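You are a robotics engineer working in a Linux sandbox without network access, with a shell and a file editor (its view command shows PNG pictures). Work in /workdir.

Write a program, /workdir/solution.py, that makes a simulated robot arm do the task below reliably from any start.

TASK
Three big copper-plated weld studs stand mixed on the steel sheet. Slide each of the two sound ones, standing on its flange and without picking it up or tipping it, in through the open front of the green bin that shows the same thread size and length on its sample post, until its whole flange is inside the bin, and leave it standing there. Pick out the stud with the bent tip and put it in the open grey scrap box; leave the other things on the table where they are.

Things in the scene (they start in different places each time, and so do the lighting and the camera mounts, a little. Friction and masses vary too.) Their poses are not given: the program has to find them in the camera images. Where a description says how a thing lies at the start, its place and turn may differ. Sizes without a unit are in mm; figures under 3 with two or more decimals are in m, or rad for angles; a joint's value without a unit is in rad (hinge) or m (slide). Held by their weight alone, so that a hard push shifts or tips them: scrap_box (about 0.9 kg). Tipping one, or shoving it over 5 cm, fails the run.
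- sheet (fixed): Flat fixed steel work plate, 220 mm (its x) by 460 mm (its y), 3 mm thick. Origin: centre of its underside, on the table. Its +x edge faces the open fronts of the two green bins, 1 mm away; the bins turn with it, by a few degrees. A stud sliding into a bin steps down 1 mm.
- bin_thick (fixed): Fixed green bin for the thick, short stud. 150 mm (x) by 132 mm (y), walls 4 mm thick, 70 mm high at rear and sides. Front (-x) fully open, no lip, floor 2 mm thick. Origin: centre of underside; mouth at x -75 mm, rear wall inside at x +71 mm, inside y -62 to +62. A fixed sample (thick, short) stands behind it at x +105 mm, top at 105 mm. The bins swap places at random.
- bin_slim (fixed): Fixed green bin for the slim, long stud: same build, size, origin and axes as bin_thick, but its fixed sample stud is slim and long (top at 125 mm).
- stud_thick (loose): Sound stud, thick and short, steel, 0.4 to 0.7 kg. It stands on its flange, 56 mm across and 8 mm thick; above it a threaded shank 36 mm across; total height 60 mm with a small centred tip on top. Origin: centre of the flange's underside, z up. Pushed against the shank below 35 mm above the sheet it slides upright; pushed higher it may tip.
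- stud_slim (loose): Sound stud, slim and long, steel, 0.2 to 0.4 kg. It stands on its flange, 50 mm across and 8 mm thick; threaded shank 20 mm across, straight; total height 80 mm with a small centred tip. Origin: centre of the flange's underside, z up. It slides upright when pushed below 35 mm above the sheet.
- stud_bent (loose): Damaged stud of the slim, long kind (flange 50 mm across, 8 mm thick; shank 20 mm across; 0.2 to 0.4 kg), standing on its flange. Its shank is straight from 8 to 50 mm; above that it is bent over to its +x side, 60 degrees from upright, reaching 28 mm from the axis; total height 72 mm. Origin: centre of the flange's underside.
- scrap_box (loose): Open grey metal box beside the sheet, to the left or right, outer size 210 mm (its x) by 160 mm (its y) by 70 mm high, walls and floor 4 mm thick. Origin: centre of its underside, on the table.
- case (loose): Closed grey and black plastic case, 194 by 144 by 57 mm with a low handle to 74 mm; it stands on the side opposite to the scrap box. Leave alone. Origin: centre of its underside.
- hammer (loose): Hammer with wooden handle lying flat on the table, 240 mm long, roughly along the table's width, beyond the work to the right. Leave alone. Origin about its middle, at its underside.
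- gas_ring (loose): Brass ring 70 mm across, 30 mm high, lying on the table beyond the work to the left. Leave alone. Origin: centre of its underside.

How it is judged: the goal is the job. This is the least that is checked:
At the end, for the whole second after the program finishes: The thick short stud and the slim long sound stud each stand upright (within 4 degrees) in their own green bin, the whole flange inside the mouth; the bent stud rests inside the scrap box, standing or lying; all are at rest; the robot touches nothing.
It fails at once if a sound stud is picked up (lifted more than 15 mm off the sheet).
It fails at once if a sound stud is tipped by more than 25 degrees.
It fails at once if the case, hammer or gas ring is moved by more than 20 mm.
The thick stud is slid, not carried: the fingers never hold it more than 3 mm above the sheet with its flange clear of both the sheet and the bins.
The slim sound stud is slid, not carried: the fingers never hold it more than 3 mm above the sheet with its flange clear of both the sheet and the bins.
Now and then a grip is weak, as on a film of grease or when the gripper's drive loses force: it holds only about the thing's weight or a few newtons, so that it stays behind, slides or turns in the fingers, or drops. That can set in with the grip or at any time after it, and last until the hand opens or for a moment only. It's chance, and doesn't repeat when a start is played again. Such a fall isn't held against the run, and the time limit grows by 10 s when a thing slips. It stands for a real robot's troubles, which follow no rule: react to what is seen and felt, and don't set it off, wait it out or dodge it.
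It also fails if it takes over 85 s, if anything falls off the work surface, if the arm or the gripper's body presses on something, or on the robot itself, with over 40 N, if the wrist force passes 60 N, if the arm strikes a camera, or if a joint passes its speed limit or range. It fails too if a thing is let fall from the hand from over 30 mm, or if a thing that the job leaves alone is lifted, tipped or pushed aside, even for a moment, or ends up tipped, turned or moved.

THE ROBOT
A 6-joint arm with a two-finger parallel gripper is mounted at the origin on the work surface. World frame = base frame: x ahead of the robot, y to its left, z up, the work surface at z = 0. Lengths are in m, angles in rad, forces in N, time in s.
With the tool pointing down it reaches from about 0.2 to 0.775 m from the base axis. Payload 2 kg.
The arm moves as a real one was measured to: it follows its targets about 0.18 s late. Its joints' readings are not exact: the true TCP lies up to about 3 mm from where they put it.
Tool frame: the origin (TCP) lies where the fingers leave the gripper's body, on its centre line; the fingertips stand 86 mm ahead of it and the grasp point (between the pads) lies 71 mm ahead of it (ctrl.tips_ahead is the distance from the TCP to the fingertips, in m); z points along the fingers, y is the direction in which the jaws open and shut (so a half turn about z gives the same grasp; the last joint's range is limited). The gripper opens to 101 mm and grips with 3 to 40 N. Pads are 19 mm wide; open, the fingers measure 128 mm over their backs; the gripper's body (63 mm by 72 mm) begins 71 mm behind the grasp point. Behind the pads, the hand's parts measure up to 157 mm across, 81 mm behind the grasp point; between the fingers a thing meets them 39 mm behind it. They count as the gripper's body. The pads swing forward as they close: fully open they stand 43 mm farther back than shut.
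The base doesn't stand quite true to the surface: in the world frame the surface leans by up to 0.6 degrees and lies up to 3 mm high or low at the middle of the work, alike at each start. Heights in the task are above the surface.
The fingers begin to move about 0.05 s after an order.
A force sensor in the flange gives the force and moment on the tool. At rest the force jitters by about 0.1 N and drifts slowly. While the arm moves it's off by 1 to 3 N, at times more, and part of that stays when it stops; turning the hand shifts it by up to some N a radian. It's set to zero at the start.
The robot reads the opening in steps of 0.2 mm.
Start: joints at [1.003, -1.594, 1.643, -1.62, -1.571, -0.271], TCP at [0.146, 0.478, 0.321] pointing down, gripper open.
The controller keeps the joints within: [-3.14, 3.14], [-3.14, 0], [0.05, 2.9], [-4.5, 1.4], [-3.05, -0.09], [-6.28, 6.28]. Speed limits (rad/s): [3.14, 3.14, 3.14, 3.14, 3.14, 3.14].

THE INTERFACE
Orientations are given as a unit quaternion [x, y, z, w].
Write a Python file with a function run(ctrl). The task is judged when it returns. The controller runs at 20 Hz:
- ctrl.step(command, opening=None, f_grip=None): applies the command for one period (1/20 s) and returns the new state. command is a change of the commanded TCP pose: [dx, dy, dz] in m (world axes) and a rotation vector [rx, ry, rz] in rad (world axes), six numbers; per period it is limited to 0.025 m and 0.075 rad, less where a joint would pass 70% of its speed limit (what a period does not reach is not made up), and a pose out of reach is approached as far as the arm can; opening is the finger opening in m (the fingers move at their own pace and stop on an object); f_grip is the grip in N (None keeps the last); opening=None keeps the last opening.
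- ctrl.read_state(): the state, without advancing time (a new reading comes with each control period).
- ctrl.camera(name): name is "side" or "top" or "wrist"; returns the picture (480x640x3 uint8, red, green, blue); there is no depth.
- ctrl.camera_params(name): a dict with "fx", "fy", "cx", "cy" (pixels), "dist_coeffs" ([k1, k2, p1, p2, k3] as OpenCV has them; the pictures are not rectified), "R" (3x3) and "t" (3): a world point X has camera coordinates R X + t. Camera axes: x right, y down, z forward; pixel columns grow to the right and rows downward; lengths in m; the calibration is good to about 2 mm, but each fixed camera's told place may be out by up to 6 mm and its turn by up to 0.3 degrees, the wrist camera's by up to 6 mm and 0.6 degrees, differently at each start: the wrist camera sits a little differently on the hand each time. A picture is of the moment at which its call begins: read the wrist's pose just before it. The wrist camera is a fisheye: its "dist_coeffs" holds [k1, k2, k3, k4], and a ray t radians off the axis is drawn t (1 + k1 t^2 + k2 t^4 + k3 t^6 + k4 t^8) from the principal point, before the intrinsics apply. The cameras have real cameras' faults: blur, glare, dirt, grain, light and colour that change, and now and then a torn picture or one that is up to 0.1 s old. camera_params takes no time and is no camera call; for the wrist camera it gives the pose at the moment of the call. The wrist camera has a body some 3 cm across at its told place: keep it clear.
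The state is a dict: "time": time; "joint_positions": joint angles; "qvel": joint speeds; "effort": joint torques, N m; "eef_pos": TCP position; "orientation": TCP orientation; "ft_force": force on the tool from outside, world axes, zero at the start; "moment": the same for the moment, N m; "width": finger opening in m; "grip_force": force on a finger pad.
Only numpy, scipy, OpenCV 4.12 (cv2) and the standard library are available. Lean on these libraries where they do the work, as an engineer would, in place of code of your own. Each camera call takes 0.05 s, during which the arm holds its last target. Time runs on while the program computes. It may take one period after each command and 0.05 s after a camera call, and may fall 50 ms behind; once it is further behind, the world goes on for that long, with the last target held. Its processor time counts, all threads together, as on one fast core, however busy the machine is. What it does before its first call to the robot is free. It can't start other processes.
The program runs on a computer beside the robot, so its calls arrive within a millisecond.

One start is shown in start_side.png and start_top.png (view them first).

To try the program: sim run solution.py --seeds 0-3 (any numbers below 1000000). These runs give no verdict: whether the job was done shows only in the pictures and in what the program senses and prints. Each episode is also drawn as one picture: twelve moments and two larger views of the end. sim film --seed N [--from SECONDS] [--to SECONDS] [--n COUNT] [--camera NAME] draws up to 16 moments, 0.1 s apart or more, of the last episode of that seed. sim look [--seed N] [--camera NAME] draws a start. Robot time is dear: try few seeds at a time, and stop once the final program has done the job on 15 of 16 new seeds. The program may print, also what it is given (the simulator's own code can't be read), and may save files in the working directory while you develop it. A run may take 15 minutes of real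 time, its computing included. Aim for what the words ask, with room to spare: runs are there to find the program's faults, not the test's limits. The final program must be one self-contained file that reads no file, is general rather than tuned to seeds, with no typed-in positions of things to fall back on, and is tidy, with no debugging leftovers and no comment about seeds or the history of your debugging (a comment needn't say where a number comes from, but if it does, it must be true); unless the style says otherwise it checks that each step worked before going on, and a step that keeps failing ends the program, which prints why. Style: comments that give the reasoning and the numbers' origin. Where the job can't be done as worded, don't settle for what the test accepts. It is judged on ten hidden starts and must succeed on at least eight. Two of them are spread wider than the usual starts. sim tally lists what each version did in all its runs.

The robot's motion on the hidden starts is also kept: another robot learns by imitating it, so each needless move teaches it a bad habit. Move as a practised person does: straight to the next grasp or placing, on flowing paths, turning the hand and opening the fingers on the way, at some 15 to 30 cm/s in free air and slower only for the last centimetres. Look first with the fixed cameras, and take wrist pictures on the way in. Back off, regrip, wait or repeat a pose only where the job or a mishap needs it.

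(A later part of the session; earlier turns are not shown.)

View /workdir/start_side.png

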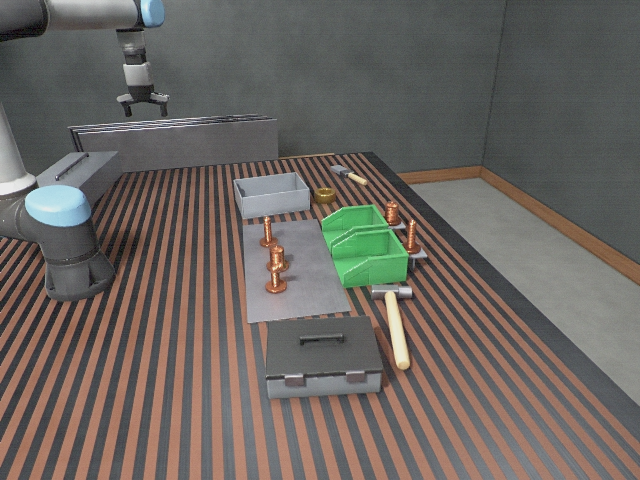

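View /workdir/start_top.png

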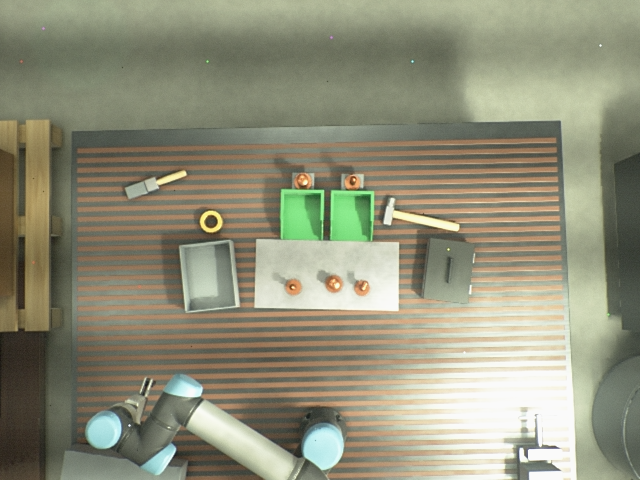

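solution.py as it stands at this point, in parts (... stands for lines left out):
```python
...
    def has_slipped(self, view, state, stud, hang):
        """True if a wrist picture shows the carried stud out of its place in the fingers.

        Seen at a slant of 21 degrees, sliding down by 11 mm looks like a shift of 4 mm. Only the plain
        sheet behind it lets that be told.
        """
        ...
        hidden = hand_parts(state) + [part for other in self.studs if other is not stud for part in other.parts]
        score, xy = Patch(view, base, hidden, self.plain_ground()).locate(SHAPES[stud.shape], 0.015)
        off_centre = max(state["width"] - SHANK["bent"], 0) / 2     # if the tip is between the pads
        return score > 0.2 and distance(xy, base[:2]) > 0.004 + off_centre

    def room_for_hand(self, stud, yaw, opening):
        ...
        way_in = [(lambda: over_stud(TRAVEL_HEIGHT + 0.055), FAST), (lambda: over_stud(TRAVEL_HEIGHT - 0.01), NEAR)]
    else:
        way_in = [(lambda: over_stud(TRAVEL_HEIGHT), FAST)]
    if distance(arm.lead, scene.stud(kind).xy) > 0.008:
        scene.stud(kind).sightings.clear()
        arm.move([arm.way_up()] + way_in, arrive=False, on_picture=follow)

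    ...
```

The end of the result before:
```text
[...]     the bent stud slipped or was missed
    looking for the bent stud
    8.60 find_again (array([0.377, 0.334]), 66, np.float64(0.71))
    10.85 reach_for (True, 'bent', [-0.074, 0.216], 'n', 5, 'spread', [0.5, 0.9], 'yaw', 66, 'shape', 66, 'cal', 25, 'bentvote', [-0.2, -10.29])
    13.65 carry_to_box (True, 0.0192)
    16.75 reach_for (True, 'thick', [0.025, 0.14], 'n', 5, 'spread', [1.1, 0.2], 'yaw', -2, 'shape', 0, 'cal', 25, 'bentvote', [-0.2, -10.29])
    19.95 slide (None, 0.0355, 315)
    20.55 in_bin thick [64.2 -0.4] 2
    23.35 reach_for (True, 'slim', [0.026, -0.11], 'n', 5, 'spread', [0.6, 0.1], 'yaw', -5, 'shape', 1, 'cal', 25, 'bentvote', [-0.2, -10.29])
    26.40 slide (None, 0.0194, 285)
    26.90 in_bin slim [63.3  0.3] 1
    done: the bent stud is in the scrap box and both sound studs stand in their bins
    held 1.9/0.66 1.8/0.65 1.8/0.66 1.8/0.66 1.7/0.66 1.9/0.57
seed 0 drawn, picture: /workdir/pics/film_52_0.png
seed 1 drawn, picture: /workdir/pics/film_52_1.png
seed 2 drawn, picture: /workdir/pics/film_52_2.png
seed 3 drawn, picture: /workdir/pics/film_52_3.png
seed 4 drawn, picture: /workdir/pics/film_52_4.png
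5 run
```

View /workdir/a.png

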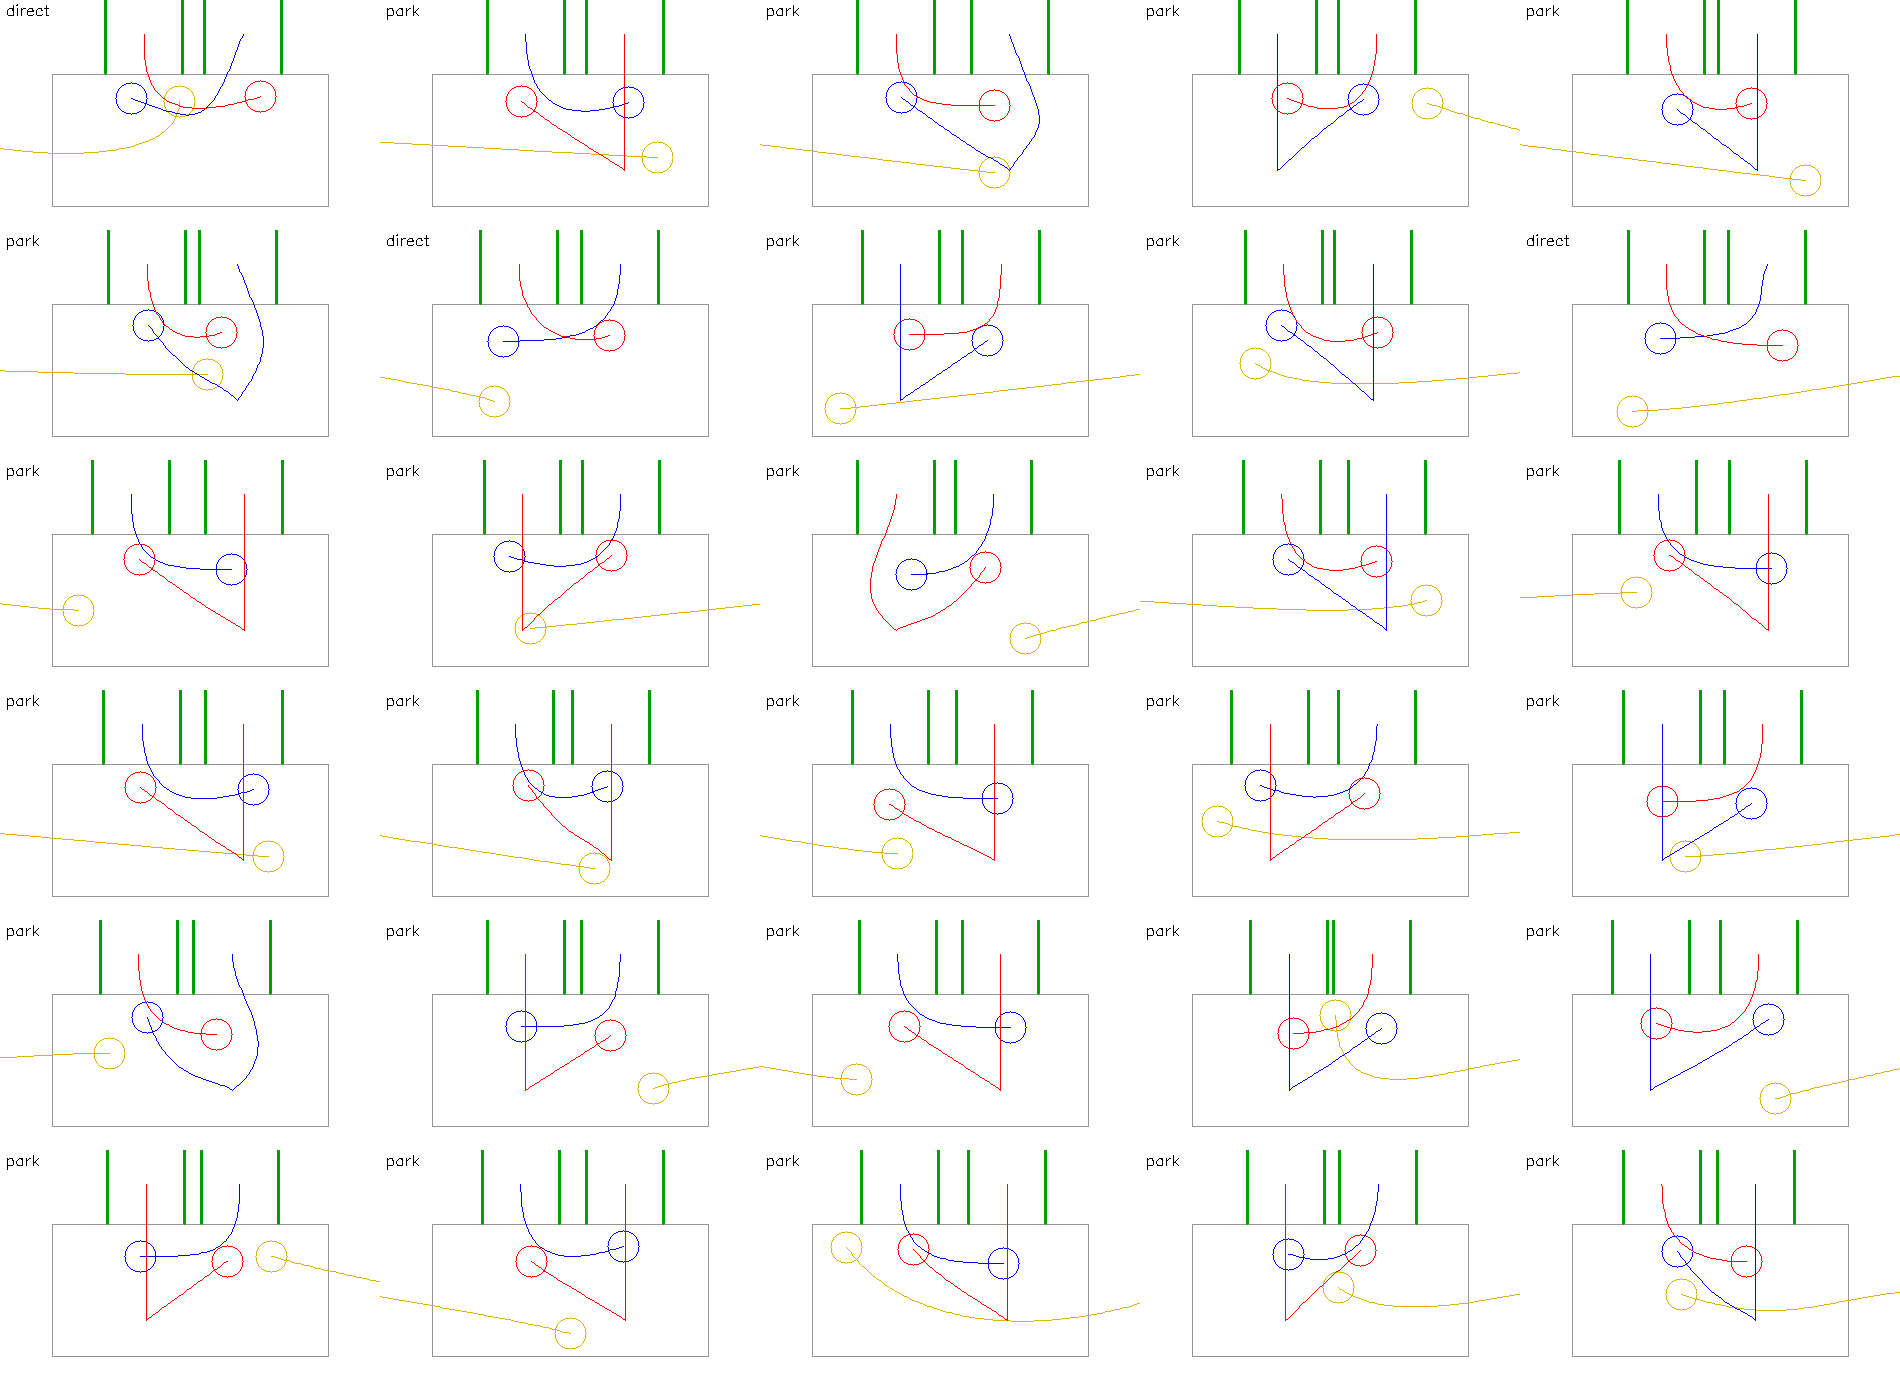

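```bash
cd /workdir; python3 - <<'E'
s=open('solution.py').read()
def rep(a,b):
    global s
    assert s.count(a)==1,a
    s=s.replace(a,b)
rep('''    if distance(arm.lead, scene.stud(kind).xy) > 0.008:
''','''    already_round_it = distance(arm.lead, scene.stud(kind).xy) < 0.008 and arm.lead[2] < TRAVEL_HEIGHT - 0.03
    if not already_round_it:
''')
rep("sliding down by 11 mm looks like a shift of 4 mm","sliding down by 13 mm looks like a shift of 5 mm")
rep("> 0.004 + off_centre","> 0.005 + off_centre")
open('solution.py','w').write(s)
E
sed -n '260,$p' solution.py | head -420
```

```bash
cd /workdir; sed -n '680,$p' solution.py; awk 'length>125{print FILENAME": "FNR": "length}' solution.py
```

```text
def find_studs(top, sheet, sheet_yaw):
    """Places of the three copper discs on the sheet."""
    plan = Plan(top, sheet, SHEET - 0.008, SHEET_TOP + 0.008, sheet_yaw)
    copper = copperness(plan.image)
    copper -= cv2.morphologyEx(blur(copper, 2), cv2.MORPH_OPEN, np.ones((31, 31), np.uint8))   # the light's own tint
    disc = cv2.getStructuringElement(cv2.MORPH_ELLIPSE, (21, 21)).astype(np.float32)
    score = cv2.filter2D(copper, -1, disc / disc.sum(), borderType=cv2.BORDER_CONSTANT)
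    places = []
    for _ in range(3):
        value, cell = peak(score)
        if value < 0.015:
            raise Failure("fewer than three studs are visible on the sheet")
        places.append(plan.world(cell))
        cv2.circle(score, tuple(np.round(cell[::-1]).astype(int).tolist()), 18, 0, -1)
    return places


# ---------------------------------------------------------------- the studs' outlines
def disc(centre, radius, normal=(0, 0, 1)):
    """Sixteen points on a circle whose normal lies in the x-z plane."""
    across = np.array([np.cross((0, 1, 0), normal), (0, 1, 0)])
    return np.asarray(centre) + radius * unit(np.arange(16) * np.pi / 8) @ across


def stud_parts(kind):
    """A standing stud as convex parts, each the hull of two circles: an array (part, 32, 3)."""
    def upright(radius, low, high, top_radius=None):
        return np.vstack([disc((0, 0, low), radius), disc((0, 0, high), top_radius or radius)])

    radius = SHANK[kind] / 2
    parts = [upright(FLANGE[kind] / 2, 0, 0.008)]
    if kind == "bent":
        # 26.6 mm of shank at 60 degrees gives the stated reach of 28 mm and height of 72 mm. Its
        # thread and rounded end make it look about 1 mm smaller all round.
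        knee, along = np.array([0, 0, 0.050]), np.array([np.sin(np.pi / 3), 0, np.cos(np.pi / 3)])
        parts += [upright(radius, 0.008, 0.053),
                  np.vstack([disc(knee, radius, along), disc(knee + 0.0256 * along, radius - 0.001, along)])]
    else:
        shoulder = HEIGHT[kind] - 0.006
        parts += [upright(radius, 0.008, shoulder), upright(radius, shoulder, HEIGHT[kind], 0.003)]
    return np.array(parts)


def fallen_parts(side):
    """The bent stud at rest on one of its sides, its shank along x, the point to grip over the origin."""
    points = stud_parts("bent").reshape(-1, 3)
    centre_of_mass = np.array([0.0026, 0, 0.0247])      # of the three cylinders

    def pose(angles):
        return Rotation.from_euler("zy", angles)

    rest = minimize(lambda angles: -pose(angles).apply(points - centre_of_mass)[:, 2].min(),
                    (side * np.pi / 2, 1.8), method="Nelder-Mead").x
    points = pose(rest).apply(points - (0, 0, 0.032))   # gripped there, the pads clear flange and knee
    return (points - (0, 0, points[:, 2].min())).reshape(3, -1, 3)


def all_round(parts):
    return [Rotation.from_euler("z", yaw).apply(parts.reshape(-1, 3)).reshape(parts.shape) for yaw in YAWS]


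# Every outline a stud can show. A bent one's yaw is also the hand's: the bend passes beside the pads.
YAWS = np.radians(np.arange(0, 360, 15))
SHAPES = np.array([stud_parts("thick"), stud_parts("slim")] + all_round(stud_parts("bent"))
                  + all_round(fallen_parts(1)) + all_round(fallen_parts(-1)))
THICK, SLIM, BENT, FALLEN = 0, 1, 2, 2 + len(YAWS)      # where each kind begins in SHAPES


def fill(canvas, polygons, value):
    for polygon in polygons:
        cv2.fillConvexPoly(canvas, cv2.convexHull(np.round(16 * polygon).astype(np.int32)), value, shift=4)
    return canvas


class Patch:
    """The part of a picture round a stud, at 1.5 mm a cell, as evidence: +1 copper, -1 not, 0 unknown.

    An outline's score is the evidence it covers, in areas of a slim stud's flange.
    """
    CELL, SIZE = 0.0015, 112
    UNIT = np.pi * (FLANGE["slim"] / 2 / CELL) ** 2

    def __init__(self, view, base, hidden=(), plain=None, before=None):
        """hidden: convex parts (world) that may cover the stud; plain: those that show no stripes;
        before: an earlier picture from the same fixed camera, which shows where the stripes are."""
        self.view, self.base = view, base
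        middle = base + (0, 0, 0.03)
        self.zoom = 1 / (view.pixels_per_metre(middle) * self.CELL)
        self.corner = view.project(middle) - self.SIZE / 2 / self.zoom
        M = np.column_stack([np.eye(2) * self.zoom, -self.corner * self.zoom])

        def crop(picture):
            return blur(cv2.warpAffine(picture, M, (self.SIZE, self.SIZE), borderMode=cv2.BORDER_REPLICATE), 0.7)

        image = crop(view.image)
        frame = (np.array([(0, 0), (639, 0), (639, 479), (0, 479)]) - self.corner) * self.zoom
        self.known = self.covered([frame]) & ~self.covered(self.cells(part) for part in hidden)
        self.evidence = np.zeros((self.SIZE, self.SIZE), np.float32)
        if self.known.sum() < 2000:
            return
        # Closing fills the highlights, which are white.
        copper = cv2.morphologyEx(copperness(image), cv2.MORPH_CLOSE, np.ones((3, 3), np.uint8))
        # A stud fills some 1000 cells; the 400th most coppery one gives its colour in this light.
        values = np.sort(copper[self.known])
        ground = values[(len(values) - 1000) // 2]
        span = np.clip(values[-400] - ground, 0.05, 0.3)
        evidence = np.clip((copper - ground - 0.45 * span) / (0.25 * span), -1, 1)
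        # Copper colour says little in front of the brown stripes, and black has no colour at all.
        if plain is not None:
            doubtful = (evidence > 0) & ~self.covered(self.cells(part) for part in plain)
            trust = 0.4 if before is None else np.clip((copper - copperness(crop(before))) / (0.2 * span) - 1, -0.5, 1)
            evidence = np.where(doubtful, evidence * trust, evidence)
        evidence = np.where(evidence < 0, evidence * np.clip(image.sum(2) / 8 - 0.5, 0, 1), evidence)
        self.evidence = (evidence * self.known).astype(np.float32)

    def cells(self, points):
        return (self.view.project(points) - self.corner) * self.zoom

    def covered(self, polygons):
        return fill(np.zeros((self.SIZE, self.SIZE), np.uint8), polygons, 1) > 0

    def template(self, outline):
        """An outline's window and each cell's share in it, from a drawing three times as large."""
        low = np.clip(np.floor(outline.min((0, 1))).astype(int) - 1, 0, self.SIZE - 2)
        high = np.clip(np.ceil(outline.max((0, 1))).astype(int) + 1, low + 1, self.SIZE)
        fine = fill(np.zeros(3 * (high - low)[::-1], np.uint8), 3 * (outline - low) + 1, 255)
        share = cv2.resize(fine, None, fx=1 / 3, fy=1 / 3, interpolation=cv2.INTER_AREA)
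        return np.s_[low[1]:high[1], low[0]:high[0]], share.astype(np.float32) / (255 * self.UNIT)

    def scores(self, shapes, xy):
        outlines = self.cells(np.append(xy, self.base[2]) + shapes)
        return np.array([np.vdot(self.evidence[window], share) for window, share in map(self.template, outlines)])

    def score_map(self, shape, reach):
        """The score of one outline at every shift of up to reach (m), in cells."""
        margin = int(np.ceil(reach / self.CELL))
        (rows, columns), share = self.template(self.cells(self.base + shape))
        padded = np.pad(self.evidence, margin)
        return cv2.matchTemplate(padded[rows.start:rows.stop + 2 * margin, columns.start:columns.stop + 2 * margin],
                                 share, cv2.TM_CCORR)

    def locate(self, shape, reach):
        """Best score of one outline within reach, and the place (x, y) where it has it."""
        score_map = self.score_map(shape, reach)
        score, cell = peak(score_map)
        axes = self.cells(self.base + [(0, 0, 0.008), (0.01, 0, 0.008), (0, 0.01, 0.008)])
        return score, self.base[:2] + np.linalg.solve((axes[1:] - axes[0]).T / 0.01, cell[::-1] - len(score_map) // 2)


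# ---------------------------------------------------------------- the wrist camera
def box_corners(xs, ys, zs):
    return np.array(list(itertools.product(xs, ys, zs)), float)


def tips_ahead(width):
    """From the TCP to the fingertips at an opening. Links of 55 mm that start 3.3 degrees off the
    axis give the stated swing of 43 mm at 101 mm."""
    start = np.radians(3.3)
    return TIPS_AHEAD - 0.055 * (np.cos(start) - np.sqrt(1 - (np.sin(start) + width / 0.110) ** 2))


def in_world(state, points):
    return state["eef_pos"] + Rotation.from_quat(state["orientation"]).apply(points)


def hand_parts(state):
    """Convex parts that cover the hand as the wrist camera sees it, with about 2 mm to spare."""
    half, tip = state["width"] / 2, tips_ahead(state["width"])
    parts = [box_corners((-0.033, 0.033), (-0.04, 0.04), (-0.06, -0.027))]
    for side in (np.array([1, 1, 1]), np.array([1, -1, 1])):
        finger = box_corners((-0.011, 0.011), (half - 0.001, half + 0.015), (tip - 0.035, tip + 0.001))
        knuckle = box_corners((-0.008, 0.011), (half + 0.002, half + KNUCKLE), (tip - 0.045, tip - 0.035))
        root = box_corners((-0.008, 0.011), (0.005, 0.04), (-0.015,))
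        parts += [finger * side, np.vstack([knuckle, root]) * side]
    return [in_world(state, part) for part in parts]


class WristCamera:
    """Takes wrist pictures and corrects the camera's told place by where the fingertips appear.

    The told place may be 6 mm out, too much for pads 19 mm wide. A stud about to be gripped lies on
    nearly the same line of sight as the fingertips, so moving the camera until they fit is enough.
    """
    SEARCH = 24     # px; 6 mm and 0.6 degrees come to 19 px at the fingertips

    def __init__(self, ctrl):
        self.ctrl = ctrl
        self.offsets = []
        self.last_width = None

    def take(self):
        state, params = self.ctrl.read_state(), self.ctrl.camera_params("wrist")
        view = View(self.ctrl.camera("wrist"), params, fisheye=True)
        steady = self.last_width is not None and abs(state["width"] - self.last_width) < 0.0005
        self.last_width = state["width"]
        if steady and len(self.offsets) < 24:
            self.measure_fingers(view, state)
        if self.offsets:
            view.t[:2] += np.median(self.offsets, axis=0)
        return view, state

    def measure_fingers(self, view, state):
        # The finger's outline as it shows in wrist pictures: blur takes about 1 mm off its nominal size.
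        half, tip = state["width"] / 2 + 0.001, tips_ahead(state["width"]) - 0.001
        for side in (1, -1):
            finger = in_world(state, box_corners((-0.0087, 0.0087), side * np.array([half, half + 0.0115]), (tip - 0.03, tip)))
            pixels = view.project(finger)
            end = pixels[pixels[:, 1] < pixels[:, 1].min() + 5].mean(0)
            left, upper = np.round(end).astype(int) - (26, 12)
            template = blur(fill(np.ones((42, 53), np.float32), [pixels - (left, upper)], 0), 1.2)
            window = view.image[upper - self.SEARCH:upper + 42 + self.SEARCH, left - self.SEARCH:left + 53 + self.SEARCH]
            fit, cell = peak(cv2.matchTemplate(window.max(2), template, cv2.TM_CCOEFF_NORMED))
            if fit > 0.85:      # only against an even, bright ground
                self.offsets.append((cell[::-1] - self.SEARCH) / view.pixels_per_metre(finger[1::2].mean(0)))


# ---------------------------------------------------------------- the scene
class Stud:
    def __init__(self, xy):
        self.mapped = xy                    # where the top camera saw it; None once it has been moved
        self.xy = xy
        self.ground = SHEET_TOP
        self.kind = None
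        self.bend_seen = True               # false after a fall
        self.votes = np.zeros(len(SHAPES))  # summed outline scores
        self.votes[FALLEN:] = -np.inf
        self.sightings = deque(maxlen=5)    # their median rides out a stale or torn picture

    @property
    def base(self):
        return above(self.xy, self.ground)

    @property
    def shape(self):
        return {"thick": THICK, "slim": SLIM}.get(self.kind, BENT + int(np.argmax(self.votes[BENT:])))

    @property
    def parts(self):
        return self.base + SHAPES[self.shape]

    @property
    def yaw(self):
        """The bent stud's yaw, between the drawn ones by the votes' weighted mean."""
        first = self.shape - (self.shape - BENT) % len(YAWS)
        votes = self.votes[first:first + len(YAWS)]
        x, y = np.exp((votes - votes.max()) / 0.03) @ unit(YAWS)
        return np.arctan2(y, x)

    def moved_to(self, xy):
        self.mapped, self.xy = None, np.array(xy)
        self.sightings.clear()


class Scene:
    """Where things are. The top camera's map may be out by some 15 mm as a whole; wrist sightings of
    the studs give that shift."""

    def __init__(self, top, side):
        self.first_picture = top.image
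        bins = find_bins(top)
        self.mapped_sheet, self.yaw = find_sheet(top, bins)
        self.shift, self.shifts = np.zeros(2), deque(maxlen=7)
        self.studs = [Stud(xy) for xy in find_studs(top, self.mapped_sheet, self.yaw)]
        self.lanes = self.on_sheet(bins)[:, 1]      # the bins' centre lines, as y of the sheet
        self.tell_studs_apart(top, side)
        self.lane_of = self.read_samples(top, side)
        self.mapped_box, self.box_yaw = find_box(top, side, self.mapped_sheet, self.yaw)

    def on_sheet(self, xy):
        return (xy - self.mapped_sheet - self.shift) @ turn(self.yaw)

    def from_sheet(self, xy):
        return self.mapped_sheet + self.shift + np.asarray(xy) @ turn(self.yaw).T

    @property
    def box(self):
        return self.mapped_box + self.shift

    def over_sheet(self, xy, margin=0.0):
        return np.all(np.abs(self.on_sheet(xy)) < SHEET / 2 - margin, axis=-1)

    def outside_box(self, xy):
        """Distance from the box's outline, negative inside."""
        return (np.abs((xy - self.box) @ turn(self.box_yaw)) - BOX / 2).max(-1)

    def stud(self, kind):
        return next(stud for stud in self.studs if stud.kind == kind)

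    def plain_ground(self):
        sheet = rectangle(self.from_sheet((0, 0)), self.yaw, SHEET)
        bins = [rectangle(self.from_sheet((MOUTH + BIN_LENGTH / 2, lane)), self.yaw, np.array([BIN_LENGTH, BIN_INSIDE]))
                for lane in self.lanes]
        return [above(corners, SHEET_TOP) for corners in [sheet, rectangle(self.box, self.box_yaw, BOX)] + bins]

    def tell_studs_apart(self, top, side):
        """First votes on the studs' kinds. Also lines the side camera up with the top one."""
        sheet = [above(rectangle(self.mapped_sheet, self.yaw, SHEET), SHEET_TOP)]
        for stud in self.studs:
            patch = Patch(top, stud.base, plain=sheet)
            stud.xy = stud.mapped = patch.locate(SHAPES[SLIM], 0.005)[1]
            stud.votes[THICK] = np.subtract(*patch.scores(SHAPES[:BENT], stud.xy))      # its flange is wider
        thick = max(self.studs, key=lambda stud: stud.votes[THICK])
        for stud in self.studs:
            stud.kind = "thick" if stud is thick else "slim"

        patches = [Patch(side, stud.base, plain=sheet) for stud in self.studs]
        score_map = sum(patch.score_map(SHAPES[stud.shape], 0.024) for patch, stud in zip(patches, self.studs))
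        side.principal += (peak(score_map)[1][::-1] - len(score_map) // 2) / np.mean([patch.zoom for patch in patches])

        # From the side the studs overlap. Each is scored on what the others leave uncovered: the
        # thick one whole, the other slim one up to the knee, where straight and bent are alike.
        for stud in self.studs:
            hidden = [part for other in self.studs if other is not stud
                      for part in (other.parts if other.kind == "thick" else other.base + SHAPES[BENT, :2])]
            patch = Patch(side, stud.base, hidden, sheet)
            stud.votes[:FALLEN] += patch.scores(SHAPES[:FALLEN], patch.locate(SHAPES[stud.shape], 0.003)[1])
        self.assign_kinds()

    def assign_kinds(self):
        """There is one stud of each kind: take the assignment with the most votes."""
        thick, slim, bent = max(itertools.permutations(self.studs),
                                key=lambda s: s[0].votes[THICK] + s[1].votes[SLIM] + s[2].votes[BENT:].max())
        thick.kind, slim.kind, bent.kind = "thick", "slim", "bent"

    def read_samples(self, top, side):
        """The lane of each kind's bin, from the outlines of the samples behind them."""
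        thickness = np.zeros(2)
        bases = [above(self.from_sheet((MOUTH + SAMPLE_BEHIND_MOUTH, lane)), SAMPLE_BASE) for lane in self.lanes]
        for view, i in itertools.product((top, side), (0, 1)):
            patch = Patch(view, bases[i], bases[1 - i] + SHAPES[SLIM])
            thickness[i] += patch.locate(SHAPES[THICK], 0.006)[0] - patch.locate(SHAPES[SLIM], 0.006)[0]
        return {"thick": self.lanes[np.argmax(thickness)], "slim": self.lanes[np.argmin(thickness)]}

    def patch(self, view, state, stud):
        hidden = hand_parts(state) + [part for other in self.studs if other is not stud for part in other.parts]
        return Patch(view, stud.base, hidden, self.plain_ground())

    def observe(self, view, state, studs, vote=False):
        """Updates the studs' places, and with vote their kinds, from a wrist picture."""
        for stud in studs:
            offset = view.R @ stud.base + view.t
            if np.any(np.abs(offset[:2]) > offset[2] * np.array([0.72, 0.52])):     # outside the picture
                continue
            patch = self.patch(view, state, stud)
            score, xy = patch.locate(SHAPES[stud.shape], 0.024)
            flange = patch.covered([patch.cells(np.append(xy, stud.base[2]) + SHAPES[stud.shape, 0])])
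            if score < 0.4 or patch.known[flange].mean() < 0.75:
                continue
            stud.sightings.append(xy)
            stud.xy = np.median(stud.sightings, axis=0)
            if stud.mapped is not None:
                self.shifts.append(xy - stud.mapped)
                self.shift = np.median(self.shifts, axis=0)
            if vote:
                stud.votes[:FALLEN] += patch.scores(SHAPES[:FALLEN], xy)
        for stud in self.studs:
            if stud.mapped is not None and not stud.sightings:
                stud.xy = stud.mapped + self.shift
        if vote:
            self.assign_kinds()

    def search(self, top, stud):
        """Looks in a new top view for a stud that was lost, standing or fallen. True if it is found."""
        top.t -= top.R[:, :2] @ self.shift
        plan = Plan(top, stud.xy, (0.40, 0.40), 0.015)
        cells = plan.world(np.moveaxis(np.indices(plan.image.shape[:2]), 0, -1))
        # The stud is where copper has appeared. The first picture's own studs and the robot's blue
        # caps are no part of the background.
        before = copperness(cv2.remap(self.first_picture, plan.pixels, None, cv2.INTER_LINEAR))
        grey = np.percentile(before, 30)
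        gain = copperness(plan.image) - np.where(self.over_sheet(cells), grey, np.maximum(before, grey))
        others = [other for other in self.studs if other is not stud]
        for other in others:
            gain[distance(cells, other.xy) < 0.034] = 0
        xy = plan.world(peak(blur(gain, 5))[1])

        shapes = slice(BENT, None) if stud.kind == "bent" else slice(stud.shape, stud.shape + 1)
        ground = SHEET_TOP if self.over_sheet(xy) else 0.0
        patch = Patch(top, above(xy, ground), [part for other in others for part in other.parts],
                      self.plain_ground(), self.first_picture)
        scores, places = zip(*(patch.locate(shape, 0.027) for shape in SHAPES[shapes]))
        best = int(np.argmax(scores))
        stud.moved_to(places[best])
        stud.ground = ground
        if stud.kind == "bent":
            # From above a standing stud's bend hardly shows, but one that lands upright has hardly turned.
            standing = 0.1 * np.cos(YAWS - stud.yaw)
            stud.votes[BENT:], stud.bend_seen = scores, False
            if BENT + best < FALLEN:
                stud.votes[BENT:FALLEN], stud.votes[FALLEN:] = standing, -np.inf
        return scores[best] > 0.4

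    def has_slipped(self, view, state, stud, hang):
        """True if a wrist picture shows the carried stud out of its place in the fingers.

        Seen at a slant of 21 degrees, sliding down by 13 mm looks like a shift of 5 mm. Only the plain
        sheet behind it lets that be told.
        """
        base = state["eef_pos"] - (0, 0, hang)
        if not self.over_sheet(base[:2], 0.03):
            return False
        hidden = hand_parts(state) + [part for other in self.studs if other is not stud for part in other.parts]
        score, xy = Patch(view, base, hidden, self.plain_ground()).locate(SHAPES[stud.shape], 0.015)
        off_centre = max(state["width"] - SHANK["bent"], 0) / 2     # if the tip is between the pads
        return score > 0.2 and distance(xy, base[:2]) > 0.005 + off_centre

    def room_for_hand(self, stud, yaw, opening):
        """The least gap between the open hand at a stud and the box, the bins and the other studs."""
        def outline(half_width):
            grid = np.stack(np.meshgrid((-0.012, 0.012), np.linspace(-half_width, half_width, 9)), -1)
            return stud.xy + grid.reshape(-1, 2) @ turn(yaw).T

        # The knuckles are wider than the fingers but pass over the flanges and the bins' low fronts.
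        fingers, knuckles = outline(opening / 2 + FINGER), outline(opening / 2 + KNUCKLE)
        gaps = [self.outside_box(knuckles), wall_distance(self.on_sheet(fingers), self.lanes)]
        for other in self.studs:
            if other is not stud:
                gaps.append(distance(knuckles, other.xy) - SHANK[other.kind] / 2)
                if stud.shape >= FALLEN:
                    gaps.append(distance(fingers, other.xy) - FLANGE[other.kind] / 2)
```

```text
        return np.min(gaps)

    def in_bin(self, stud):
        """True if the whole flange is well inside the stud's own bin."""
        x, y = self.on_sheet(stud.xy)
        return x - FLANGE[stud.kind] / 2 > MOUTH + 0.012 and abs(y - self.lane_of[stud.kind]) < BIN_INSIDE / 2


# ---------------------------------------------------------------- paths, in the sheet's frame
BARRED = 10.0       # a cost above that of any usable curve


def curves(start, end, arrivals):
    """A family of cubic Bezier curves (curve, point, xy) that end with one of the given headings."""
    first = start + (np.array([0.02, 0.06, 0.12, 0.20])[:, None, None] * unit(np.arange(20) * np.pi / 10)).reshape(-1, 2)
    second = end - (np.array([0.03, 0.07, 0.12, 0.18, 0.26])[:, None, None] * unit(np.asarray(arrivals))).reshape(-1, 2)
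    t = np.linspace(0, 1, 32)[:, None]
    points = ((1 - t) ** 3 * start + 3 * t * (1 - t) ** 2 * first[:, None, None]
              + 3 * t ** 2 * (1 - t) * second[None, :, None] + t ** 3 * end)
    return points.reshape(-1, len(t), 2)


def distance(a, b):
    return np.hypot(a[..., 0] - b[..., 0], a[..., 1] - b[..., 1])


def wall_distance(points, lanes):
    """Distance to the nearest of the bins' side walls."""
    aside = np.minimum(*(np.abs(np.abs(points[..., 1] - lane) - (BIN_INSIDE + BIN_WALL) / 2) for lane in lanes))
    return np.hypot(np.maximum(MOUTH - points[..., 0], 0), np.maximum(aside - BIN_WALL / 2, 0))


def cheapest(family, gaps):
    """(cost in m, points) of the curve that is short, gently bent and clear of things.

    gaps is each point's clearance. Under 25 mm it costs, the more the smaller it is (at 15 mm each
    metre counts 1.4 times); under 8 mm the curve is barred.
    """
    steps = np.diff(family, axis=1)
    lengths = np.hypot(steps[..., 0], steps[..., 1])
    bends = wrap(np.diff(np.arctan2(steps[..., 1], steps[..., 0])))
    # A stud may stand close to something at the start; it only must not come much closer.
    least = gaps.min(1) + np.maximum(0.011 - gaps[:, 0], 0)
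    cost = (lengths.sum(1) + 0.0008 * (bends ** 2 / (lengths[:, 1:] + 1e-4)).sum(1)
            + 4000 * (np.maximum(0.025 - gaps[:, 1:], 0) ** 2 * lengths).sum(1) + BARRED * (least < 0.008))
    best = np.argmin(cost)
    return cost[best], family[best]


def evenly(points, spacing=0.005):
    run = np.append(0, np.cumsum(distance(points[1:], points[:-1])))
    at = np.linspace(0, run[-1], int(run[-1] / spacing) + 2)
    return np.column_stack([np.interp(at, run, coordinate) for coordinate in points.T])


def slide_curve(scene, kind, start, end, other):
    """(cost, points) of the best slide past the other sound stud, which stands at other."""
    radius, other_shank = FLANGE[kind] / 2, SHANK["slim" if kind == "thick" else "thick"]
    into_bin = end[0] > MOUTH
    family = curves(start, end, np.radians([-20, 0, 20]) if into_bin else [np.arctan2(*(end - start)[::-1])])
    x, y = family[..., 0], family[..., 1]
    # The flange may overhang the sheet's edge a little; it leaves the sheet only into its own bin.
    edge = np.minimum(x + SHEET[0] / 2, SHEET[1] / 2 - np.abs(y)) - 0.012
    front = np.where(np.abs(y - scene.lane_of[kind]) < BIN_INSIDE / 2, np.inf, MOUTH - radius - x)
    gaps = np.minimum.reduce([edge, front, wall_distance(family, scene.lanes) - radius,
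                              distance(family, other) - (FLANGE["thick"] + FLANGE["slim"]) / 2])
    # The open hand, one finger ahead of the stud and one behind, must fit in at the start.
    heading = family[:, 3] - start
    heading /= np.linalg.norm(heading, axis=1, keepdims=True)
    half = (SHANK[kind] + JAW_MARGIN) / 2
    for way in (heading, -heading):
        gaps[:, 1] = np.minimum.reduce([gaps[:, 1], wall_distance(start + way * (half + FINGER), scene.lanes) - 0.004,
                                        distance(start + way * (half + KNUCKLE), other) - other_shank / 2])
    return cheapest(family, gaps)


def plan_slide(scene, pending, hand):
    """The stud to slide next and its path, as rows of x, y and the hand's yaw in the world."""
    # 65 mm in: the flange ends over 35 mm inside the mouth, the open hand well short of the rear wall.
    goal = {kind: scene.on_sheet(within_reach(scene.from_sheet((MOUTH + 0.065, lane)))) for kind, lane in scene.lane_of.items()}
    at = {kind: scene.on_sheet(scene.stud(kind).xy) for kind in goal}
    options = []
    for kind, other in itertools.permutations(goal):
        if kind in pending:
            cost, points = slide_curve(scene, kind, at[kind], goal[kind], at[other])
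            total = cost + 0.5 * distance(hand, scene.stud(kind).xy)
            if other in pending:
                total += slide_curve(scene, other, at[other], goal[other], goal[kind])[0]
                total += 0.5 * distance(goal[kind], at[other])
            options.append((cost > BARRED, total, kind, points))
    blocked, _, kind, points = min(options, key=lambda option: option[:2])
    if blocked and len(pending) == 2:
        # Each stands before the other's bin: draw one back, towards its own, to let the other pass.
        other = next(k for k in goal if k != kind)
        cost, points = slide_curve(scene, kind, at[kind], np.array([-0.05, goal[kind][1]]), at[other])
        blocked = cost > BARRED
    if blocked:
        raise Failure(f"there is no clear way to slide the {kind} stud to its bin")
    points = scene.from_sheet(evenly(points))
    heading = np.unwrap(np.arctan2(*np.gradient(points, axis=0).T[::-1]))
    # The jaws (the tool's y) follow the heading, smoothed over some 25 mm of path.
    return scene.stud(kind), np.column_stack([points, ndimage.gaussian_filter1d(heading, 5, mode="nearest") + np.pi / 2])


def plan_carry(scene, start):
    """Path of the bent stud to over the box, as rows of x, y and its height over the table.

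    It stays low and goes round the sound studs, so that a slip cannot drop it on one of them.
    """
    start, end = scene.on_sheet(start), scene.on_sheet(within_reach(scene.box))
    sound = [scene.on_sheet(scene.stud(kind).xy) for kind in scene.lane_of]

    def gaps(points):
        bins = np.where(np.abs(points[..., 1] - scene.lanes.mean()) < 0.20, MOUTH - 0.03 - points[..., 0], np.inf)
        return np.minimum.reduce([bins] + [distance(points, xy) - 0.055 for xy in sound])

    family = curves(start, end, np.arctan2(*(end - start)[::-1]) + np.radians([-30, 0, 30]))
    points = evenly(cheapest(family, gaps(family))[1])
    world = scene.from_sheet(points)
    # 40 mm over the rim, which is as far as the stud can slide down in the fingers and still be held.
    # That height holds from 45 mm before the wall on, and over whatever cannot be passed.
    high = (scene.outside_box(world) < 0.045) | (gaps(points) < 0)
    climb = ndimage.distance_transform_edt(~high, sampling=0.005)
    return np.column_stack([world, np.maximum(BOX_HEIGHT + 0.040 - 0.8 * climb, 0.025)])


# ---------------------------------------------------------------- motion
class Arm:
    """Moves the downward-pointing hand; poses are (x, y, z, yaw of the tool's x).

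    A lead point runs through the waypoints at steady speed and the command is its average over the
    last half second. That rounds the corners, ramps the speed, and lets a waypoint move on the way.
    """
    TICK = 0.025                    # half a control period
    SMOOTHING = np.hanning(22)[1:-1] / np.hanning(22).sum()

    def __init__(self, ctrl):
        self.ctrl, self.camera = ctrl, WristCamera(ctrl)
        self.state = ctrl.read_state()
        x_axis = Rotation.from_quat(self.state["orientation"]).apply((1, 0, 0))
        self.command = np.append(self.state["eef_pos"], np.arctan2(x_axis[1], x_axis[0]))
        self.trail = deque(maxlen=len(self.SMOOTHING))
        self.rest_at(self.command)
        self.opening = self.grip = None
        self.forces = deque(maxlen=10)
        self.periods = 0

    def rest_at(self, pose):
        self.lead = np.array(pose)
        self.trail.extend([self.lead] * self.trail.maxlen)

    @property
    def position(self):
        return self.state["eef_pos"]

    def equivalent_yaw(self, yaw, longest_turn):
        """The yaw itself if it is within longest_turn, else half a turn from it: the grasp is the same."""
        change = wrap(yaw - self.lead[3])
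        return self.lead[3] + (change if abs(change) <= longest_turn else wrap(change, np.pi))

    @staticmethod
    def last_joint_turn(pose, step):
        """The last joint makes the hand's turn and undoes the base's."""
        return abs(step[3] - (pose[0] * step[1] - pose[1] * step[0]) / (pose[0] ** 2 + pose[1] ** 2))

    def advance(self, route):
        """Moves the lead point on by one tick, dropping the waypoints it reaches."""
        time = self.TICK
        while route and time > 0:
            target, speed = route[0]
            step = (target() if callable(target) else target) - self.lead
            needed = max(np.linalg.norm(step[:3]) / speed, abs(step[3]) / TURN_RATE,
                         self.last_joint_turn(self.lead, step) / (1.3 * TURN_RATE), 1e-9)
            self.lead = self.lead + step * min(time / needed, 1)
            if needed <= time:
                route.popleft()
            time -= needed
        self.trail.append(self.lead)

    def period(self, route=(), on_picture=None):
        # Every third command is followed by a picture, which takes a period of its own. The commands
        # before and after it each make up half of that, which keeps the speed even.
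        phase = self.periods % 3 if on_picture else None
        for _ in range(3 if phase in (0, 2) else 2):
            self.advance(route)
        step = self.SMOOTHING @ np.array(self.trail) - self.command
        # Just inside the controller's limits for a period, because what it cuts off is lost.
        step /= max(np.linalg.norm(step[:3]) / 0.024, abs(step[3]) / 0.074, self.last_joint_turn(self.command, step) / 0.1, 1)
        self.state = self.ctrl.step([*step[:3], 0, 0, step[3]], opening=self.opening, f_grip=self.grip)
        self.command = self.command + step
        self.forces.append(self.state["ft_force"])
        self.periods += 1
        if phase == 2:
            on_picture(*self.camera.take())

    def move(self, waypoints, arrive=True, on_picture=None, stop=None):
        """Runs through (pose, speed) waypoints; a pose may be a function that gives its latest value.

        Without arrive it returns while the hand is still on its way, and the next move flows on from
        this one. Returns False as soon as stop() is true.
        """
        route, last = deque(waypoints), waypoints[-1]
        overtime = 0
        while route or (arrive and not self.arrived() and overtime < 35):
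            overtime += not route
            if overtime == 20:      # standing short of the goal: some command was cut off after all
                self.command[:3] = self.position
            self.period(route or deque([last]), on_picture)
            if stop and stop():
                return False
        return True

    def halt(self):
        """Takes back the part of the command that the hand has not yet followed."""
        self.rest_at(np.append(self.position, self.command[3]))

    def arrived(self):
        return np.linalg.norm(self.position - self.lead[:3]) < 0.0015 and abs(self.command[3] - self.lead[3]) < 0.01

    def wait(self, seconds, until=None):
        for _ in range(round(seconds / 0.05)):
            self.period()
            if until and until():
                break

    def force_change(self):
        """The change of force over the last half second; the reading drifts too much over longer."""
        return self.forces[-1] - self.forces[0]

    def touches_below(self):
        return self.force_change()[2] > 8       # N; motion alone changes the reading by up to 3

    def holds(self, kind):
        return abs(self.state["width"] - SHANK[kind]) < 0.006

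    def close(self, force):
        start = self.state["width"]
        self.opening, self.grip = 0.0, force
        widths = deque([np.inf] * 3, maxlen=3)

        def stopped():
            widths.append(self.state["width"])
            return widths[0] - widths[-1] < 0.0005 and self.state["width"] < start - 0.002

        self.wait(1.5, stopped)

    def release(self, kind):
        self.opening = max(self.state["width"], SHANK[kind]) + JAW_MARGIN
        self.wait(1.0, lambda: self.state["width"] > self.opening - 0.012)

    def way_up(self):
        """The waypoint straight up at travelling height."""
        pose = self.lead.copy()
        pose[2] = max(pose[2], surface(pose[:2]) + TRAVEL_HEIGHT)
        return pose, FAST

    def rise(self, **options):
        self.move([self.way_up()], **options)


# ---------------------------------------------------------------- the job
def look(ctrl, name):
    """A fixed camera's view: the median of three pictures rids it of grain and of a torn one."""
    a, b, c = (ctrl.camera(name) for _ in range(3))
    return View(np.maximum(np.minimum(a, b), np.minimum(np.maximum(a, b), c)), ctrl.camera_params(name))


def reach_for(arm, scene, kind, grasp, vote=False):
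    """Brings the open fingers round the stud of a kind, steered by wrist pictures. True if they got there.

    grasp() gives the hand's yaw and opening. With vote the pictures also decide which stud is of that kind.
    """
    def over_stud(height):
        yaw, arm.opening = grasp()
        return np.append(scene.stud(kind).base + (0, 0, height), yaw)

    def follow(view, state):
        # Among the stripes, where a stud may have fallen, the top camera's place is the better one.
        if scene.stud(kind).ground > 0:
            scene.observe(view, state, scene.studs if vote else [scene.stud(kind)], vote)

    if vote:
        # The hand trails the lead point by 0.4 s. Coming in from higher up gives the camera that
        # long to see the stud from close by before the hand's yaw is settled.
        way_in = [(lambda: over_stud(TRAVEL_HEIGHT + 0.055), FAST), (lambda: over_stud(TRAVEL_HEIGHT - 0.01), NEAR)]
    else:
        way_in = [(lambda: over_stud(TRAVEL_HEIGHT), FAST)]
    already_round_it = distance(arm.lead, scene.stud(kind).xy) < 0.008 and arm.lead[2] < TRAVEL_HEIGHT - 0.03
    if not already_round_it:
        scene.stud(kind).sightings.clear()
        arm.move([arm.way_up()] + way_in, arrive=False, on_picture=follow)

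    stud, yaw = scene.stud(kind), arm.lead[3]
    height = GRASP_HEIGHT[kind] if stud.shape < FALLEN else GRASP_HEIGHT_LYING
    down = [(lambda: np.append(stud.base + (0, 0, height + 0.012), yaw), NEAR),
            (lambda: np.append(stud.base + (0, 0, height), yaw), 1.5 * TOUCH)]
    if arm.move(down, on_picture=follow, stop=lambda: arm.touches_below() or stud.kind != kind):
        return True
    arm.halt()
    # The closest pictures may still show that this is the wrong stud.
    return stud.kind != kind and reach_for(arm, scene, kind, grasp, vote)


def find_again(arm, scene, stud):
    """Finds a lost stud with the top camera, the arm drawn back towards its base to clear the view."""
    print(f"looking for the {stud.kind} stud")
    arm.rise(arrive=False)
    back = 0.27 * arm.lead[:2] / np.linalg.norm(arm.lead[:2])
    arm.move([(np.append(above(back, TRAVEL_HEIGHT + 0.03), arm.lead[3]), FAST)])
    if not scene.search(look(arm.ctrl, "top"), stud):
        raise Failure(f"the {stud.kind} stud is lost and cannot be found again")


def bent_grasp(arm, scene):
    """Yaw and opening for the bent stud: as near to along the bend, or the fallen shank, as there is room."""
    stud = scene.stud("bent")
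    skews = np.radians(sorted(range(-90, 91, 10), key=abs))
    snug = [(skew, SHANK["bent"] + JAW_MARGIN) for skew in skews[:7]]       # up to 30 degrees askew
    wide = [(skew, 0.068) for skew in skews]                                # passes the tip at any yaw
    if stud.shape >= FALLEN:
        options = snug + [(skew, 0.032) for skew in skews[:7]]
    else:
        options = snug + wide if stud.bend_seen else wide + snug
    for skew, opening in options:
        # The bend shows best pointing away from the wrist camera; that is worth a longer turn on the way in.
        yaw = stud.yaw + np.pi + skew
        if scene.room_for_hand(stud, yaw, opening) > 0.004:
            return arm.equivalent_yaw(yaw, np.radians(90 if stud.mapped is None else 125)), opening
    raise Failure("there is no room for the hand round the bent stud")


def carry_to_box(arm, scene, stud):
    """Carries the gripped stud into the box and sets it down. False if it slipped before it was inside."""
    hang, yaw = arm.lead[2] - stud.base[2], arm.lead[3]     # from the stud's underside up to the TCP
    slips = []

    def watch(view, state):
        slips.append(scene.has_slipped(view, state, stud, hang))

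    def lost():
        return arm.state["width"] < SHANK["bent"] / 2

    path = plan_carry(scene, arm.lead[:2])
    route = [(np.append(above(point[:2], point[2] + hang), yaw), FAST if i else NEAR) for i, point in enumerate(path)]
    if not arm.move(route, arrive=False, on_picture=watch, stop=lambda: lost() or any(slips)):
        # Still in the fingers and over the sheet: stand it there, to be gripped afresh.
        here = arm.command[:2] if scene.over_sheet(arm.command[:2], 0.03) else arm.position[:2]
        arm.rest_at(arm.command)
        if not lost() and not arm.move([(np.append(above(here, SHEET_TOP + hang), yaw), 1.5 * TOUCH)], stop=arm.touches_below):
            arm.halt()
        return False
    floor = np.append(above(path[-1, :2], BOX_FLOOR + hang), yaw)
    down = [(floor + (0, 0, 0.045, 0), FAST), (floor + (0, 0, 0.012, 0), NEAR), (floor, TOUCH)]
    if arm.move(down, stop=lambda: lost() or arm.touches_below()):
        return True
    arm.halt()
    # A stud that has slid down in the fingers touches early, but by no more than its gripped length.
    inside = arm.position[2] - floor[2] < 0.045 and scene.outside_box(arm.position[:2]) < -0.05
    if not inside and not lost():
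        raise Failure("the bent stud met something where the scrap box should be open")
    return inside


def scrap_bent_stud(arm, scene):
    for attempt in range(ATTEMPTS):
        gripped = reach_for(arm, scene, "bent", lambda: bent_grasp(arm, scene), vote=attempt == 0)
        stud = scene.stud("bent")
        if gripped:
            # Gripped askew from the wide opening, with the tip between the pads, it is up to 38 mm wide.
            widest = 0.042 if arm.opening > 0.06 else 0.030
            arm.close(CARRY_GRIP)
            gripped = 0.014 < arm.state["width"] < widest
        placed = gripped and carry_to_box(arm, scene, stud)
        stood_down = gripped and arm.holds("bent")
        stud.moved_to(arm.position[:2])
        arm.release("bent")
        if placed:
            arm.rise(arrive=False)
            return
        print("the bent stud slipped or was missed")
        if stood_down:
            stud.ground = SHEET_TOP
            arm.wait(0.2)
            scene.observe(*arm.camera.take(), [stud])
        if not stud.sightings:
            find_again(arm, scene, stud)
            if scene.outside_box(stud.xy) < -0.01:
                return
    raise Failure(f"the bent stud is not in the scrap box after {ATTEMPTS} attempts")


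def slide(arm, scene, stud, path):
    """Slides the gripped stud along a path, level with the sheet; stops if it is lost or meets something."""
    fade = np.linspace(1, 0, len(path))[:, None]
    points = path[:, :2] + fade * (arm.lead[:2] - path[0, :2])      # begins where the stud really is
    yaws = path[:, 2] + arm.lead[3] - path[0, 2]
    # As the flange leaves the sheet, the hand follows the step down into the bin. It also sinks by
    # 0.4 mm on the way, so that the stud's weight stays on the flange and not in the fingers.
    past = scene.on_sheet(points)[:, 0] - MOUTH - FLANGE[stud.kind] / 2
    ground = np.interp(past, (-0.004, 0.004), (SHEET_TOP, BIN_FLOOR)) - 0.0004 * (1 - fade[:, 0])
    poses = np.column_stack([above(points, ground + GRASP_HEIGHT[stud.kind]), yaws])
    route = [(pose, SLIDE if i < len(poses) - 4 else 1.5 * TOUCH) for i, pose in enumerate(poses)]
    if not arm.move(route, stop=lambda: np.linalg.norm(arm.force_change()) > 20 or not arm.holds(stud.kind)):
        arm.halt()


def bin_sound_studs(arm, scene):
    pending, attempts = ["thick", "slim"], {"thick": 0, "slim": 0}
    while pending:
        stud, path = plan_slide(scene, pending, arm.lead[:2])
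        attempts[stud.kind] += 1
        if attempts[stud.kind] > ATTEMPTS:
            raise Failure(f"the {stud.kind} stud is not in its bin after {ATTEMPTS} attempts")
        if reach_for(arm, scene, stud.kind, lambda: (arm.equivalent_yaw(path[0, 2], np.pi / 2), SHANK[stud.kind] + JAW_MARGIN)):
            arm.close(SLIDE_GRIP)
            if arm.holds(stud.kind):
                slide(arm, scene, stud, path)
        stud.moved_to(arm.position[:2])
        arm.release(stud.kind)
        # Pictures on the way up show whether it stands where the hand left it.
        for arrive in (False, True):
            if not stud.sightings:
                arm.rise(arrive=arrive, on_picture=lambda view, state: scene.observe(view, state, [stud]))
        if not stud.sightings:
            find_again(arm, scene, stud)
        if scene.in_bin(stud):
            pending.remove(stud.kind)


def run(ctrl):
    arm = Arm(ctrl)
    try:
        scene = Scene(look(ctrl, "top"), look(ctrl, "side"))
        scrap_bent_stud(arm, scene)
        bin_sound_studs(arm, scene)
    except Failure as failure:
        print("stopped:", failure)
        return
    arm.rise()
    print("done: the bent stud is in the scrap box and both sound studs stand in their bins")
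solution.py: 465: 127
solution.py: 759: 128
solution.py: 867: 126
solution.py: 1028: 127
solution.py: 1093: 128
```

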